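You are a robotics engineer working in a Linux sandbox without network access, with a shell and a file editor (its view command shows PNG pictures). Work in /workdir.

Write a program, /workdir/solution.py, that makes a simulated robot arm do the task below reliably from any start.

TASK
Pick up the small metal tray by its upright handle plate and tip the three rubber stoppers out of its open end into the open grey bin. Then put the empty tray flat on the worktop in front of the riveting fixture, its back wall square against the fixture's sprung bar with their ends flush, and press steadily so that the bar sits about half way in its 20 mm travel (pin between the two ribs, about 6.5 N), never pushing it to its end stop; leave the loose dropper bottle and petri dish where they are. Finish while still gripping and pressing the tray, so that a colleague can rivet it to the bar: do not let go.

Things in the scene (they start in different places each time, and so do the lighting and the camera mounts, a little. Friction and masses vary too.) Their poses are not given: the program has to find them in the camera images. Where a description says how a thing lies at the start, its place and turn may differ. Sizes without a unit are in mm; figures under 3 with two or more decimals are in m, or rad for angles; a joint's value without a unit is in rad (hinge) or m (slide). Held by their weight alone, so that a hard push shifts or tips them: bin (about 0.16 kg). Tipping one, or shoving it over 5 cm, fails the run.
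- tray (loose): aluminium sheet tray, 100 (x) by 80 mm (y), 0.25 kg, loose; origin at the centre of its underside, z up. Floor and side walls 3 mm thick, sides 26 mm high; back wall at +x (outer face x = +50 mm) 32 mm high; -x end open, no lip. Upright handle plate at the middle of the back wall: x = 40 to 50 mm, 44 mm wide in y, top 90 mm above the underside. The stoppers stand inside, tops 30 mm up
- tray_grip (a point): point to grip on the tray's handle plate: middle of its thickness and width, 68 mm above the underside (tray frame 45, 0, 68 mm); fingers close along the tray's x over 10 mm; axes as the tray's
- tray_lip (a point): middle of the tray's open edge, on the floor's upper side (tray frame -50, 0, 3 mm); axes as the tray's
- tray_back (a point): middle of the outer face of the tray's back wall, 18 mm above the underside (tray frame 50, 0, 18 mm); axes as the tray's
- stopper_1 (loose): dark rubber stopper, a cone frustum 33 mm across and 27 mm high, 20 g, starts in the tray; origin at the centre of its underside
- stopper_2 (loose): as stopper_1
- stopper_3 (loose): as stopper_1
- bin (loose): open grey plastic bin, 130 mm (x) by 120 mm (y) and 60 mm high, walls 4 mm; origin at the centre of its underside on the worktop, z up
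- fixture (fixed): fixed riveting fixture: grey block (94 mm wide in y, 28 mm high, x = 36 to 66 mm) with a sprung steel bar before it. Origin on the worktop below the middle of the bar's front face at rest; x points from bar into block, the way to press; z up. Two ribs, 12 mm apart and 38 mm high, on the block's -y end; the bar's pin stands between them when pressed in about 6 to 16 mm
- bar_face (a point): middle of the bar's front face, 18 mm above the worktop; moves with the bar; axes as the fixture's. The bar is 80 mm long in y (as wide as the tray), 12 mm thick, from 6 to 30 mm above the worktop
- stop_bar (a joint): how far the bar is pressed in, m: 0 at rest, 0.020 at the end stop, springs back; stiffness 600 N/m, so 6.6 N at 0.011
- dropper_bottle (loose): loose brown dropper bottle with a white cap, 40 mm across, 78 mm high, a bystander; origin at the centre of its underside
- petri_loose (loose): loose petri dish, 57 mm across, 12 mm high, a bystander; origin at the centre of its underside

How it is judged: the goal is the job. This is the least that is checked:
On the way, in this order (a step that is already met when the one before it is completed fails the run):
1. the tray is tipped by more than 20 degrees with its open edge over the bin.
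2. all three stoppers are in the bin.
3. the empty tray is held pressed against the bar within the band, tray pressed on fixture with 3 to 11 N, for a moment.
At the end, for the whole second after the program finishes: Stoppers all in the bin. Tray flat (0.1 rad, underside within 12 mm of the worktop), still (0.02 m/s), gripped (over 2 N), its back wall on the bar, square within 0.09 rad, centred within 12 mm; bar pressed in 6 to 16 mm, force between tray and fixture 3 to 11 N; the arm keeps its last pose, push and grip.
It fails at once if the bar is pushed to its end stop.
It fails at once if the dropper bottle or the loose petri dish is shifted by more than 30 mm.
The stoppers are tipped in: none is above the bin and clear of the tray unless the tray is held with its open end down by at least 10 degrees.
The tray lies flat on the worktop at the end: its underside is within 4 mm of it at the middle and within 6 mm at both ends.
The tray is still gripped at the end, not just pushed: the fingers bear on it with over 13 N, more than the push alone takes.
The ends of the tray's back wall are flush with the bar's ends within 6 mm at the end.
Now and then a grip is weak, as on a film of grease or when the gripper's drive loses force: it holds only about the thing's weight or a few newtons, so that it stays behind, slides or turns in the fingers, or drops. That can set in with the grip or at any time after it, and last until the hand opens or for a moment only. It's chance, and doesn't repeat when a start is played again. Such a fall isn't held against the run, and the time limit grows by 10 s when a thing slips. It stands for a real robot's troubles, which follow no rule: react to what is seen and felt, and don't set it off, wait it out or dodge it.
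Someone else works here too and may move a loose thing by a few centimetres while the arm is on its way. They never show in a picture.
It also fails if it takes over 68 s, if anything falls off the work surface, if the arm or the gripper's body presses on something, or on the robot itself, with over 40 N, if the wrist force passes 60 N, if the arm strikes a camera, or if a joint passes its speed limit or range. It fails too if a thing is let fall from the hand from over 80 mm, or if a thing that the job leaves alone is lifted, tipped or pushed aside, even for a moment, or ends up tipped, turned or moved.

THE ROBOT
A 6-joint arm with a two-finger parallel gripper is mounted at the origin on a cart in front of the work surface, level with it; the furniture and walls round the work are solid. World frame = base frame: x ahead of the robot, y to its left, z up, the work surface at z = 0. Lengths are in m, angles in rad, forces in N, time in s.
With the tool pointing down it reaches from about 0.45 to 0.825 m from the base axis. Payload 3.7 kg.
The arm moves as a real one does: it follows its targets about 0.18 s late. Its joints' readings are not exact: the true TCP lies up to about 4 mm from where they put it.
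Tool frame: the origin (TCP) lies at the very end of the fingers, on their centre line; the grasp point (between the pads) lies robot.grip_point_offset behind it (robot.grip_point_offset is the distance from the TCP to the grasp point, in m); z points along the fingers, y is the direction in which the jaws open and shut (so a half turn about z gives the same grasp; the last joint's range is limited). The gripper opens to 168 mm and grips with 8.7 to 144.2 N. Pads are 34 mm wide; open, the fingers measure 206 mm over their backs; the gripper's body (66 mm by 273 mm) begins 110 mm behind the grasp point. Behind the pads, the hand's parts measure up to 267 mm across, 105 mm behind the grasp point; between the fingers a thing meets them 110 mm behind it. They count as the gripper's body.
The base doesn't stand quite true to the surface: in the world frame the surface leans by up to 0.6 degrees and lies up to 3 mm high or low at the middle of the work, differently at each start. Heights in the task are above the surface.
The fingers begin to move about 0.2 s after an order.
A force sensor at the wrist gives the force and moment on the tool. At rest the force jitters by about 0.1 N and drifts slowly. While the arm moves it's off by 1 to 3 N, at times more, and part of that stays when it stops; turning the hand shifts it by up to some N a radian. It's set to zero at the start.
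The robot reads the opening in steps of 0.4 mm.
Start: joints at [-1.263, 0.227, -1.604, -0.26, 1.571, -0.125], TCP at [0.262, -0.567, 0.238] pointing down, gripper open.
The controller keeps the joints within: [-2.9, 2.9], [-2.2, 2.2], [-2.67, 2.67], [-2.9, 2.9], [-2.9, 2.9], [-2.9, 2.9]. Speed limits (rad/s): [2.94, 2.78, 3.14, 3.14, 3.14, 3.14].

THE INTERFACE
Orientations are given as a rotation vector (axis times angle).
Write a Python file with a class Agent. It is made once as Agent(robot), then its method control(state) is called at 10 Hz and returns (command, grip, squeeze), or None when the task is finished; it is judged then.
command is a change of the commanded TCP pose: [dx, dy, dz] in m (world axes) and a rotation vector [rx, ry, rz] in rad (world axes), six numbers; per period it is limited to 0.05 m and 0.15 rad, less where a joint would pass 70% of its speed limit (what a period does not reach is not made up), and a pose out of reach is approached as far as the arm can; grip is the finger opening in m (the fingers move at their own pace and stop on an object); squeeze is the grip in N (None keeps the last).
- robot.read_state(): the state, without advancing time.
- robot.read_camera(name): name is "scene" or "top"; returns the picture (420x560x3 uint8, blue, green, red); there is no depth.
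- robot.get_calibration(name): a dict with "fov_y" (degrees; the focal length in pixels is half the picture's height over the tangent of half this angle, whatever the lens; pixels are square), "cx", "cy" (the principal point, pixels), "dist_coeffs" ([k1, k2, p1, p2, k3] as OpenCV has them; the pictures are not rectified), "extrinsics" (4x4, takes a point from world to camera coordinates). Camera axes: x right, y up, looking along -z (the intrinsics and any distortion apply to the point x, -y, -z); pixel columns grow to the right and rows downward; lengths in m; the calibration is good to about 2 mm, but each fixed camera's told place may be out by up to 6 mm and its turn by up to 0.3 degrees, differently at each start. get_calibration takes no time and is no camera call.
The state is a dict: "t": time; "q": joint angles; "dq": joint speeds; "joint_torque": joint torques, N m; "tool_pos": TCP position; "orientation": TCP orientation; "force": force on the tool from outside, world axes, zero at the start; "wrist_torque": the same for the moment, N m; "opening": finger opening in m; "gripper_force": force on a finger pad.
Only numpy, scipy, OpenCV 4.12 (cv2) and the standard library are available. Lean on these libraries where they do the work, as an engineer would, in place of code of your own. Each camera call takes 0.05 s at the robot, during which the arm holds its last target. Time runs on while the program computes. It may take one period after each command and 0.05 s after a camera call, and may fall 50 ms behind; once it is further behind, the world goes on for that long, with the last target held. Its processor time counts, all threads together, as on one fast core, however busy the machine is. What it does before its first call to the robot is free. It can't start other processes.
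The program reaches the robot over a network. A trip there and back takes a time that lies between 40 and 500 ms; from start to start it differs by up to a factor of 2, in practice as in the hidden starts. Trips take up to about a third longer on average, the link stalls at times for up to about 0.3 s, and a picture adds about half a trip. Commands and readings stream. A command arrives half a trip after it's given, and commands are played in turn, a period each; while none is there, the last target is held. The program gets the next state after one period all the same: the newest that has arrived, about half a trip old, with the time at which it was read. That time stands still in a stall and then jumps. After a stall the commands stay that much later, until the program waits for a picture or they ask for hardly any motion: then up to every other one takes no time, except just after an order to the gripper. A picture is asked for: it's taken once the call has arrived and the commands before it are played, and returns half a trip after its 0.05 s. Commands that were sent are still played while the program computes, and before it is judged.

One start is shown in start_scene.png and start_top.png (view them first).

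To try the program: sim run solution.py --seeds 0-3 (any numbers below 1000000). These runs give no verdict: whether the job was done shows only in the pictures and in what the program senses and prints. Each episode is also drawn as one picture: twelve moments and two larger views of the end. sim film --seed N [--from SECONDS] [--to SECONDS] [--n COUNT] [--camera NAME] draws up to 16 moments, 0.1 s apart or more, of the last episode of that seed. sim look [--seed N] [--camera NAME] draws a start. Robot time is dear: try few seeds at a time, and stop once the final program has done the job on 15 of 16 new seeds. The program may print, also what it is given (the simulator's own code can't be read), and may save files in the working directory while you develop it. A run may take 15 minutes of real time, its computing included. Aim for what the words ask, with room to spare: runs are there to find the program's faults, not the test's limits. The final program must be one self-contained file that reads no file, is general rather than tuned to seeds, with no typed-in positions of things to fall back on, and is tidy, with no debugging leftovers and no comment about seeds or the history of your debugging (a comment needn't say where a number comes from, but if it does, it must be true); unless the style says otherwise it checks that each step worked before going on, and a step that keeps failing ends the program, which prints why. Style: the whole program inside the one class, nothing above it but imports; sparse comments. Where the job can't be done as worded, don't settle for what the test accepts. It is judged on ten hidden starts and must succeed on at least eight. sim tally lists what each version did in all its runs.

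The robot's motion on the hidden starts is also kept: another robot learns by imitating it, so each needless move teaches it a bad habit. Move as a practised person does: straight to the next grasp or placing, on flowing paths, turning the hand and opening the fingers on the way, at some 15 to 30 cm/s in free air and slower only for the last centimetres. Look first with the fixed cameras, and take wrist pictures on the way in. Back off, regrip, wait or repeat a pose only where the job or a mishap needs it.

View /workdir/start_scene.png

View /workdir/start_top.png

```bash
cd /workdir; ls -la; sim --help; sim run --help; sim look --help; sim film --help; python -V; nproc
```

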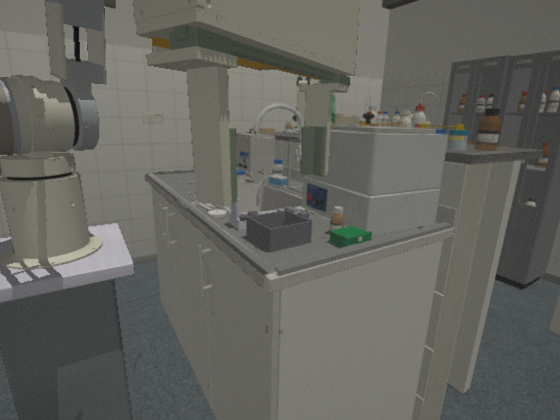

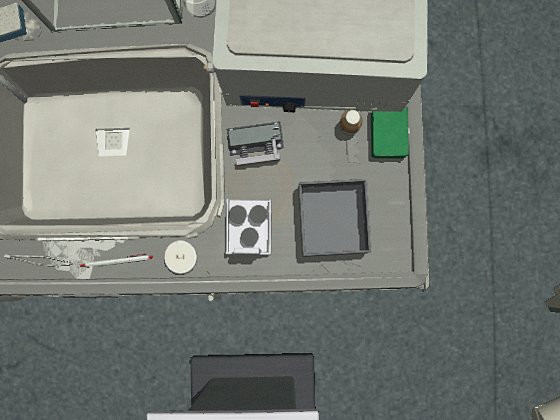

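```text
total 752
drwxr-xr-x  3 agent agent   4096 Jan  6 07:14 .
drwxr-xr-x 23 root  root    4096 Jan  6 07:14 ..
drwxr-xr-x  2 agent agent   4096 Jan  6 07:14 pics
-rw-r--r--  1 agent agent 360585 Jan  1  1970 start_scene.png
-rw-r--r--  1 agent agent 390863 Jan  1  1970 start_top.png
usage: sim [-h] {run,look,film,tally} ...

positional arguments:
  {run,look,film,tally}

options:
  -h, --help            show this help message and exit
usage: sim run [-h] [--seeds SEEDS] [--film] program

positional arguments:
  program

options:
  -h, --help     show this help message and exit
  --seeds SEEDS
  --film
usage: sim look [-h] [--seed SEED] [--camera CAMERA]

options:
  -h, --help       show this help message and exit
  --seed SEED
  --camera CAMERA
usage: sim film [-h] [--seed SEED] [--from START] [--to STOP] [--n N]
                [--camera CAMERA]

options:
  -h, --help       show this help message and exit
  --seed SEED
  --from START
  --to STOP
  --n N
  --camera CAMERA
Python 3.13.15
4
```

```bash
cd /workdir; for s in 0 1 2; do sim look --seed $s --camera top; done; sim look --seed 0; ls -la pics; sim tally
```

```bash
cd /workdir; python -c "
import cv2
a=cv2.imread('start_top.png')[90:290,200:430];cv2.imwrite('/tmp/a.png',cv2.resize(a,None,fx=5,fy=5,interpolation=cv2.INTER_CUBIC))
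a=cv2.imread('start_scene.png')[170:290,190:400];cv2.imwrite('/tmp/b.png',cv2.resize(a,None,fx=6,fy=6,interpolation=cv2.INTER_CUBIC))
"
```

View /tmp/a.png

View /tmp/b.png

```text
picture: /workdir/pics/look_1.png
picture: /workdir/pics/look_2.png
picture: /workdir/pics/look_3.png
picture: /workdir/pics/look_4.png
total 1512
drwxr-xr-x 2 agent agent   4096 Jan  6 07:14 .
drwxr-xr-x 3 agent agent   4096 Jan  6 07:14 ..
-rw-r--r-- 1 agent agent 390274 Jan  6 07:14 look_1.png
-rw-r--r-- 1 agent agent 390976 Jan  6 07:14 look_2.png
-rw-r--r-- 1 agent agent 394420 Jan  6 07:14 look_3.png
-rw-r--r-- 1 agent agent 355249 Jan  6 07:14 look_4.png
no runs yet
```

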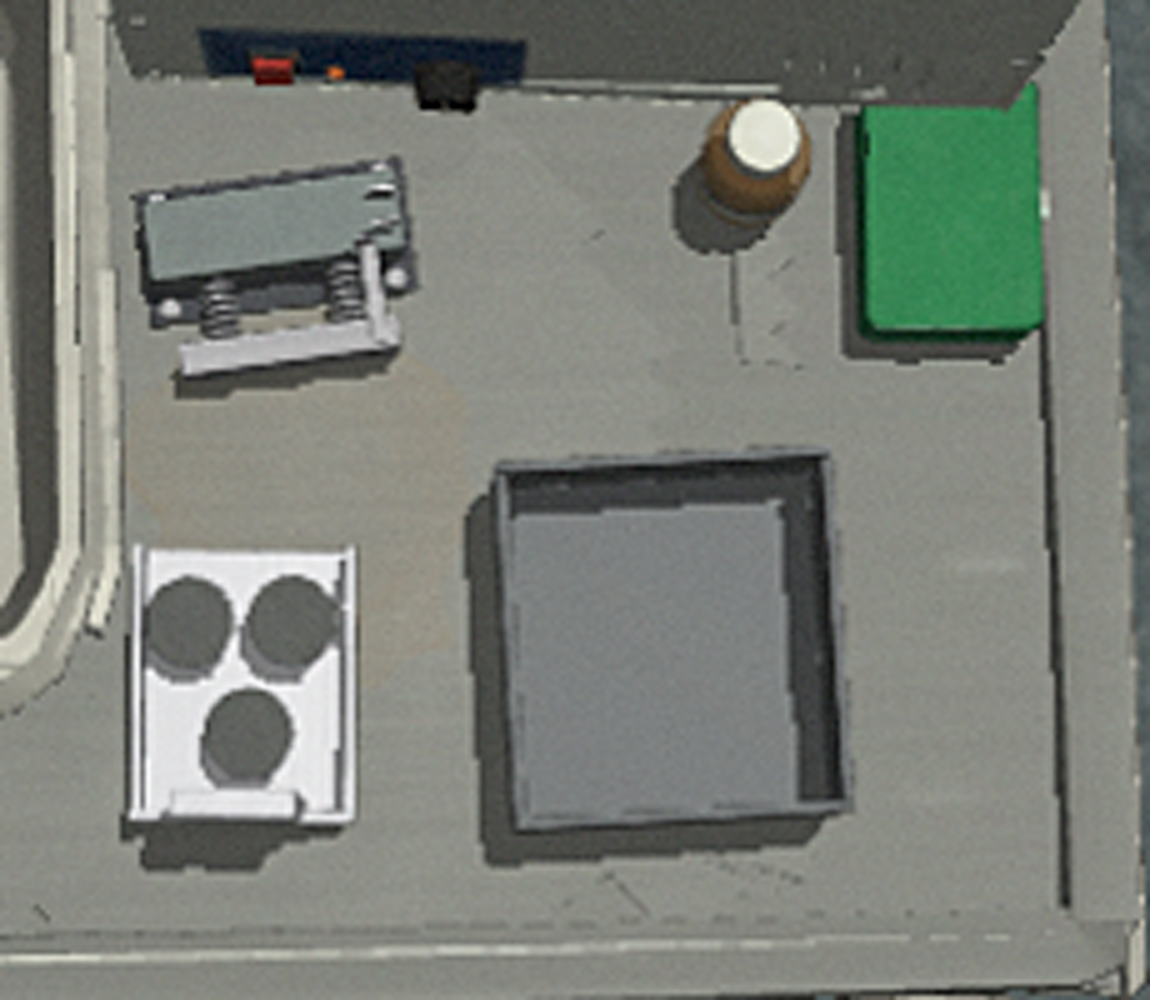

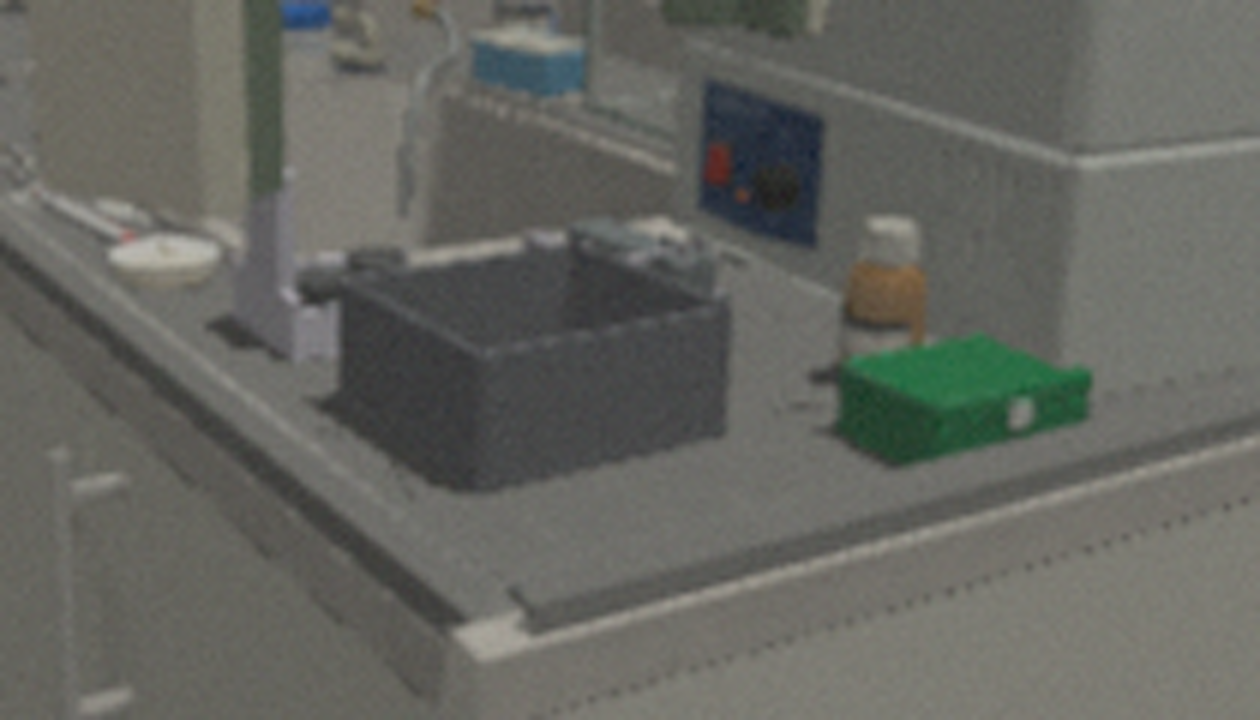

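```bash
cd /workdir; mkdir -p data; cat > probe.py <<'E'
import numpy as np, cv2, pickle, time, os
class Agent:
    def __init__(s, robot):
        s.r=robot
        d={}
        for n in('top','scene'):
            d[n]=robot.read_camera(n); d[n+'_cal']=robot.get_calibration(n)
        d['state']=robot.read_state()
        print(robot.grip_point_offset,[a for a in dir(robot) if a[0]!='_'])
        print(d['top_cal'],d['scene_cal'],d['state'])
        pickle.dump(d,open('/workdir/data/p_%d.pkl'%time.time_ns(),'wb'))
    def control(s,st):
        return None
E
sim run probe.py --seeds 0-7; ls data pics; sim tally
```

```text
seed 0: ran (1.62 s)
  peaks (forces smoothed over 0.04 s; joint_speed as a share of its limit): {'wrist_N': 0.03, 'joint_speed': 0.0}
  printed:
    0.0115 ['IKError', 'get_calibration', 'grip_point_offset', 'read_camera', 'read_state']
    {'fov_y': 30.610178488895293, 'cx': 292.0747449722757, 'cy': 203.23375571813696, 'dist_coeffs': array([-0.28624291,  0.        ,  0.        ,  0.        ,  0.        ]), 'extrinsics': array([[ 0.00267102, -0.99998914, -0.00381832, -0.08743494],
           [ 0.99577097,  0.00230907,  0.09184135, -0.55783237],
           [-0.09183154, -0.00404748,  0.99576633, -1.33720694],
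           [ 0.        ,  0.        ,  0.        ,  1.        ]])} {'fov_y': 67.23458205274582, 'cx': 281.84704944776814, 'cy': 205.90416949662173, 'dist_coeffs': array([-0.01283097,  0.        ,  0.        ,  0.        ,  0.        ]), 'extrinsics': array([[ 0.85516692, -0.51722005, -0.0342484 , -0.51051264],
           [ 0.15617749,  0.19409386,  0.96847105, -0.13192312],
           [-0.49426524, -0.83355323,  0.24676078, -0.77259916],
           [ 0.        ,  0.        ,  0.        ,  1.        ]])} {'t': 0.2667, 'q': array([-1.26309762,  0.22660476, -1.60495892, -0.2595261 ,  1.57080552,
           -0.12509996]), 'dq': array([-0.00050157,  0.00026782,  0.00027918,  0.00063789, -0.00050248,
           -0.00065295]), 'joint_torque': array([-1.12907838e-01, -4.97119534e+01,  3.37484982e+01, -8.81442400e+00,
           -7.88596261e-03, -6.33345263e-02]), 'tool_pos': array([ 0.26201737, -0.56694448,  0.2379675 ]), 'orientation': array([-2.64593072e+00,  1.69222343e+00,  1.48902058e-03]), 'force': array([-0.01667215, -0.14929475, -0.04579539]), 'wrist_torque': array([-0.0160028 , -0.00321341, -0.00441063]), 'gripper_force': 0.0, 'opening': 0.167926}
seed 1: ran (1.63 s)
  peaks (forces smoothed over 0.04 s; joint_speed as a share of its limit): {'wrist_N': 0.03, 'joint_speed': 0.0}
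  printed:
    0.0115 ['IKError', 'get_calibration', 'grip_point_offset', 'read_camera', 'read_state']
    {'fov_y': 30.610178488895293, 'cx': 292.0747449722757, 'cy': 203.23375571813696, 'dist_coeffs': array([-0.28624291,  0.        ,  0.        ,  0.        ,  0.        ]), 'extrinsics': array([[-0.01923029, -0.99979708,  0.00599985, -0.09350232],
           [ 0.99806112, -0.01884091,  0.05932132, -0.52636397],
           [-0.05919624,  0.00712899,  0.99822091, -1.34653338],
           [ 0.        ,  0.        ,  0.        ,  1.        ]])} {'fov_y': 67.23458205274582, 'cx': 281.84704944776814, 'cy': 205.90416949662173, 'dist_coeffs': array([-0.01283097,  0.        ,  0.        ,  0.        ,  0.        ]), 'extrinsics': array([[ 0.85203842, -0.52339135, -0.0095926 , -0.52837099],
           [ 0.14514881,  0.21860488,  0.96495789, -0.12351603],
           [-0.50295362, -0.82357355,  0.26222939, -0.74390584],
           [ 0.        ,  0.        ,  0.        ,  1.        ]])} {'t': 0.3, 'q': array([-1.26310631,  0.22723411, -1.60496038, -0.25953076,  1.57079852,
           -0.12510299]), 'dq': array([ 0.00047846, -0.00016624, -0.00040513, -0.00159319, -0.00060435,
           -0.00028721]), 'joint_torque': array([ 3.50142299e-01, -4.47925260e+01,  3.36547099e+01, -8.82826846e+00,
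            2.58957377e-02, -3.42894690e-02]), 'tool_pos': array([ 0.26199693, -0.56690519,  0.23757779]), 'orientation': array([-2.64559264e+00,  1.69201774e+00,  2.25156797e-03]), 'force': array([-0.11651281, -0.10360888, -0.01305908]), 'wrist_torque': array([-0.01116966,  0.00395929, -0.00870122]), 'gripper_force': 0.0, 'opening': 0.167926}
seed 2: ran (1.61 s)
  peaks (forces smoothed over 0.04 s; joint_speed as a share of its limit): {'wrist_N': 0.04, 'joint_speed': 0.0}
  printed:
    0.0115 ['IKError', 'get_calibration', 'grip_point_offset', 'read_camera', 'read_state']
    {'fov_y': 30.610178488895293, 'cx': 292.0747449722757, 'cy': 203.23375571813696, 'dist_coeffs': array([-0.28624291,  0.        ,  0.        ,  0.        ,  0.        ]), 'extrinsics': array([[-0.02934253, -0.99949191, -0.01244718, -0.08208121],
           [ 0.99544012, -0.03034977,  0.09043151, -0.54463763],
           [-0.09076333, -0.00973693,  0.99582489, -1.36065446],
           [ 0.        ,  0.        ,  0.        ,  1.        ]])} {'fov_y': 67.23458205274582, 'cx': 281.84704944776814, 'cy': 205.90416949662173, 'dist_coeffs': array([-0.01283097,  0.        ,  0.        ,  0.        ,  0.        ]), 'extrinsics': array([[ 0.85542552, -0.51791955,  0.00255219, -0.51812055],
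           [ 0.13149567,  0.22194673,  0.9661514 , -0.10714781],
           [-0.50095515, -0.82613497,  0.25796308, -0.77302987],
           [ 0.        ,  0.        ,  0.        ,  1.        ]])} {'t': 0.2667, 'q': array([-1.26309803,  0.22660372, -1.6049595 , -0.2595273 ,  1.57079808,
           -0.12509936]), 'dq': array([ 0.0003804 , -0.00108365,  0.00045094,  0.00162291,  0.00012562,
            0.00039578]), 'joint_torque': array([-1.76157018e-01, -4.96636113e+01,  3.36993646e+01, -8.80161486e+00,
           -4.35727024e-02, -4.38388272e-02]), 'tool_pos': array([ 0.26201498, -0.56694551,  0.2379681 ]), 'orientation': array([-2.64593558e+00,  1.69222841e+00,  1.49449342e-03]), 'force': array([ 0.04806652, -0.04716561, -0.00181519]), 'wrist_torque': array([-0.00199465,  0.00040273,  0.00692554]), 'gripper_force': 0.0, 'opening': 0.167926}
seed 3: ran (1.57 s)
  peaks (forces smoothed over 0.04 s; joint_speed as a share of its limit): {'wrist_N': 0.04, 'joint_speed': 0.0}
  printed:
    0.0115 ['IKError', 'get_calibration', 'grip_point_offset', 'read_camera', 'read_state']
    {'fov_y': 30.610178488895293, 'cx': 292.0747449722757, 'cy': 203.23375571813696, 'dist_coeffs': array([-0.28624291,  0.        ,  0.        ,  0.        ,  0.        ]), 'extrinsics': array([[-0.01244343, -0.99990153, -0.00648776, -0.09223643],
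           [ 0.99629978, -0.0129499 ,  0.08496498, -0.53848741],
           [-0.08504063, -0.0054065 ,  0.99636282, -1.35522644],
           [ 0.        ,  0.        ,  0.        ,  1.        ]])} {'fov_y': 67.23458205274582, 'cx': 281.84704944776814, 'cy': 205.90416949662173, 'dist_coeffs': array([-0.01283097,  0.        ,  0.        ,  0.        ,  0.        ]), 'extrinsics': array([[ 0.86699398, -0.49723388,  0.03286182, -0.50960931],
           [ 0.09611226,  0.231563  ,  0.96806044, -0.10228047],
           [-0.48896203, -0.83614415,  0.248554  , -0.76609154],
           [ 0.        ,  0.        ,  0.        ,  1.        ]])} {'t': 0.25, 'q': array([-1.26309816,  0.22723058, -1.60495926, -0.25952811,  1.57080753,
           -0.12509729]), 'dq': array([ 0.00082531, -0.00132528,  0.00070092,  0.00191456,  0.00089126,
            0.00070074]), 'joint_torque': array([-4.40561546e-01, -4.49036627e+01,  3.36415922e+01, -8.79122883e+00,
            7.07221150e-03,  2.96002699e-03]), 'tool_pos': array([ 0.2620042 , -0.56690207,  0.23757998]), 'orientation': array([-2.64558995e+00,  1.69201148e+00,  2.24011261e-03]), 'force': array([-0.01630854, -0.02812041, -0.11254569]), 'wrist_torque': array([-8.96540420e-05, -9.63226270e-04, -1.62401238e-02]), 'gripper_force': 0.0, 'opening': 0.167926}
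seed 4: ran (1.61 s)
  peaks (forces smoothed over 0.04 s; joint_speed as a share of its limit): {'wrist_N': 0.02, 'joint_speed': 0.0}
  printed:
    0.0115 ['IKError', 'get_calibration', 'grip_point_offset', 'read_camera', 'read_state']
    {'fov_y': 30.610178488895293, 'cx': 292.0747449722757, 'cy': 203.23375571813696, 'dist_coeffs': array([-0.28624291,  0.        ,  0.        ,  0.        ,  0.        ]), 'extrinsics': array([[-0.0328229 , -0.99943238,  0.00758829, -0.08977761],
           [ 0.99556399, -0.03202414,  0.08846914, -0.56542469],
           [-0.08817592,  0.01045844,  0.99605001, -1.32992275],
           [ 0.        ,  0.        ,  0.        ,  1.        ]])} {'fov_y': 67.23458205274582, 'cx': 281.84704944776814, 'cy': 205.90416949662173, 'dist_coeffs': array([-0.01283097,  0.        ,  0.        ,  0.        ,  0.        ]), 'extrinsics': array([[ 8.52770154e-01, -5.22286273e-01, -3.36515999e-04,
            -5.23544363e-01],
           [ 1.53696621e-01,  2.50334402e-01,  9.55881810e-01,
            -1.17928548e-01],
           [-4.99159707e-01, -8.15199200e-01,  2.93751342e-01,
            -7.53273820e-01],
           [ 0.00000000e+00,  0.00000000e+00,  0.00000000e+00,
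             1.00000000e+00]])} {'t': 0.275, 'q': array([-1.26310667,  0.22660554, -1.60495869, -0.25952932,  1.57079525,
           -0.12510286]), 'dq': array([-0.00016911,  0.00087606, -0.00059401, -0.00078619, -0.00026976,
            0.00105323]), 'joint_torque': array([ 2.70120015e-01, -4.99205155e+01,  3.36543614e+01, -8.81598881e+00,
           -1.91073229e-03,  2.09539270e-02]), 'tool_pos': array([ 0.26200949, -0.56694883,  0.23796788]), 'orientation': array([-2.64593359e+00,  1.69223673e+00,  1.49610571e-03]), 'force': array([ 0.01060473, -0.06162805, -0.04769034]), 'wrist_torque': array([ 0.00388104, -0.00551432,  0.00757178]), 'gripper_force': 0.0, 'opening': 0.167926}
seed 5: ran (1.61 s)
  peaks (forces smoothed over 0.04 s; joint_speed as a share of its limit): {'wrist_N': 0.02, 'joint_speed': 0.0}
  printed:
    0.0115 ['IKError', 'get_calibration', 'grip_point_offset', 'read_camera', 'read_state']
    {'fov_y': 30.610178488895293, 'cx': 292.0747449722757, 'cy': 203.23375571813696, 'dist_coeffs': array([-0.28624291,  0.        ,  0.        ,  0.        ,  0.        ]), 'extrinsics': array([[-0.01983062, -0.99978174, -0.00657385, -0.09085472],
           [ 0.99481293, -0.02038734,  0.09965732, -0.54901436],
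           [-0.09976959, -0.00456348,  0.9950001 , -1.35360089],
           [ 0.        ,  0.        ,  0.        ,  1.        ]])} {'fov_y': 67.23458205274582, 'cx': 281.84704944776814, 'cy': 205.90416949662173, 'dist_coeffs': array([-0.01283097,  0.        ,  0.        ,  0.        ,  0.        ]), 'extrinsics': array([[ 0.84454591, -0.53515568, -0.01872465, -0.52179905],
           [ 0.13659089,  0.18148375,  0.97386168, -0.14470824],
           [-0.51776939, -0.82502852,  0.22636875, -0.73051118],
           [ 0.        ,  0.        ,  0.        ,  1.        ]])} {'t': 0.275, 'q': array([-1.2630984 ,  0.22722651, -1.60496136, -0.25953172,  1.57080473,
           -0.12510181]), 'dq': array([ 2.86683213e-04,  1.53978675e-04,  6.04928303e-04,  6.84350138e-05,
           -7.78196315e-04,  3.50384751e-05]), 'joint_torque': array([-1.94506232e-01, -4.45520694e+01,  3.37468572e+01, -8.83576713e+00,
           -7.56634626e-03, -2.48430914e-02]), 'tool_pos': array([ 0.26200341, -0.56690297,  0.23758219]), 'orientation': array([-2.64559840e+00,  1.69200891e+00,  2.23618036e-03]), 'force': array([-0.04438664, -0.04321187,  0.07754517]), 'wrist_torque': array([-0.00976145, -0.00370309, -0.00259803]), 'gripper_force': 0.0, 'opening': 0.167926}
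seed 6: ran (1.57 s)
  peaks (forces smoothed over 0.04 s; joint_speed as a share of its limit): {'wrist_N': 0.03, 'joint_speed': 0.0}
  printed:
    0.0115 ['IKError', 'get_calibration', 'grip_point_offset', 'read_camera', 'read_state']
    {'fov_y': 30.610178488895293, 'cx': 292.0747449722757, 'cy': 203.23375571813696, 'dist_coeffs': array([-0.28624291,  0.        ,  0.        ,  0.        ,  0.        ]), 'extrinsics': array([[ 0.023818  , -0.9997063 , -0.00447474, -0.12117031],
           [ 0.99658448,  0.02338913,  0.07919796, -0.53399175],
           [-0.07907004, -0.00634579,  0.99684887, -1.3685074 ],
           [ 0.        ,  0.        ,  0.        ,  1.        ]])} {'fov_y': 67.23458205274582, 'cx': 281.84704944776814, 'cy': 205.90416949662173, 'dist_coeffs': array([-0.01283097,  0.        ,  0.        ,  0.        ,  0.        ]), 'extrinsics': array([[ 0.8526795 , -0.52177999, -0.0261401 , -0.51793469],
           [ 0.16030488,  0.2136888 ,  0.9636594 , -0.15299402],
           [-0.49723235, -0.82588301,  0.26585194, -0.7457536 ],
           [ 0.        ,  0.        ,  0.        ,  1.        ]])} {'t': 0.2417, 'q': array([-1.26310097,  0.22662784, -1.6042101 , -0.25952424,  1.57079597,
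           -0.12510145]), 'dq': array([-7.59885183e-04,  3.76424997e-04, -2.57496408e-04, -1.32888150e-03,
           -3.73974228e-04,  5.76284551e-05]), 'joint_torque': array([ 2.83982152e-01, -5.00067362e+01,  3.71130509e+01, -8.82043364e+00,
            8.68758874e-02,  1.60697350e-02]), 'tool_pos': array([ 0.26210208, -0.56722779,  0.2383606 ]), 'orientation': array([-2.64632567e+00,  1.69247948e+00,  6.24941365e-04]), 'force': array([ 0.08688296, -0.12673918,  0.08457399]), 'wrist_torque': array([-0.0039514 , -0.00718125,  0.00143712]), 'gripper_force': 0.0, 'opening': 0.167926}
seed 7: ran (1.68 s)
  peaks (forces smoothed over 0.04 s; joint_speed as a share of its limit): {'wrist_N': 0.03, 'joint_speed': 0.0}
  printed:
    0.0115 ['IKError', 'get_calibration', 'grip_point_offset', 'read_camera', 'read_state']
    {'fov_y': 30.610178488895293, 'cx': 292.0747449722757, 'cy': 203.23375571813696, 'dist_coeffs': array([-0.28624291,  0.        ,  0.        ,  0.        ,  0.        ]), 'extrinsics': array([[-0.0158726 , -0.99971179,  0.01801101, -0.11468961],
           [ 0.99676892, -0.01440222,  0.07902082, -0.53583287],
           [-0.07873865,  0.01920708,  0.99671025, -1.33284642],
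           [ 0.        ,  0.        ,  0.        ,  1.        ]])} {'fov_y': 67.23458205274582, 'cx': 281.84704944776814, 'cy': 205.90416949662173, 'dist_coeffs': array([-0.01283097,  0.        ,  0.        ,  0.        ,  0.        ]), 'extrinsics': array([[ 0.83730891, -0.54650857, -0.01556175, -0.5246481 ],
           [ 0.13168119,  0.17396065,  0.97590868, -0.14070571],
           [-0.53063533, -0.81918623,  0.2176237 , -0.74982849],
           [ 0.        ,  0.        ,  0.        ,  1.        ]])} {'t': 0.3333, 'q': array([-1.26309465,  0.2266066 , -1.6049592 , -0.25952223,  1.57081079,
           -0.12510118]), 'dq': array([ 1.37361952e-03,  7.13833499e-04,  3.46622969e-04, -3.11180822e-04,
           -1.83569167e-04,  6.81887552e-05]), 'joint_torque': array([-3.93646966e-01, -4.96877974e+01,  3.36895577e+01, -8.81368299e+00,
           -4.49613565e-02,  2.80689841e-02]), 'tool_pos': array([ 0.26202019, -0.56694181,  0.23796531]), 'orientation': array([-2.64592760e+00,  1.69221365e+00,  1.49096212e-03]), 'force': array([-0.04847004, -0.02264247,  0.04262233]), 'wrist_torque': array([ 0.00113696,  0.00113825, -0.00279361]), 'gripper_force': 0.0, 'opening': 0.167926}
8 run
data:
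p_1799219706626739821.pkl
p_1799219706754526922.pkl
p_1799219706860675848.pkl
p_1799219707239956830.pkl
p_1799219710792413671.pkl
p_1799219710860396839.pkl
p_1799219711110629798.pkl
p_1799219711790634535.pkl

pics:
look_1.png
look_2.png
look_3.png
look_4.png
version 1, probe.py: 8 runs, on seeds 0-7; peak wrist force 0 N, highest fall 0 mm, largest shift of a thing to be left alone 0 mm
The program as it stands hasn't run.
```

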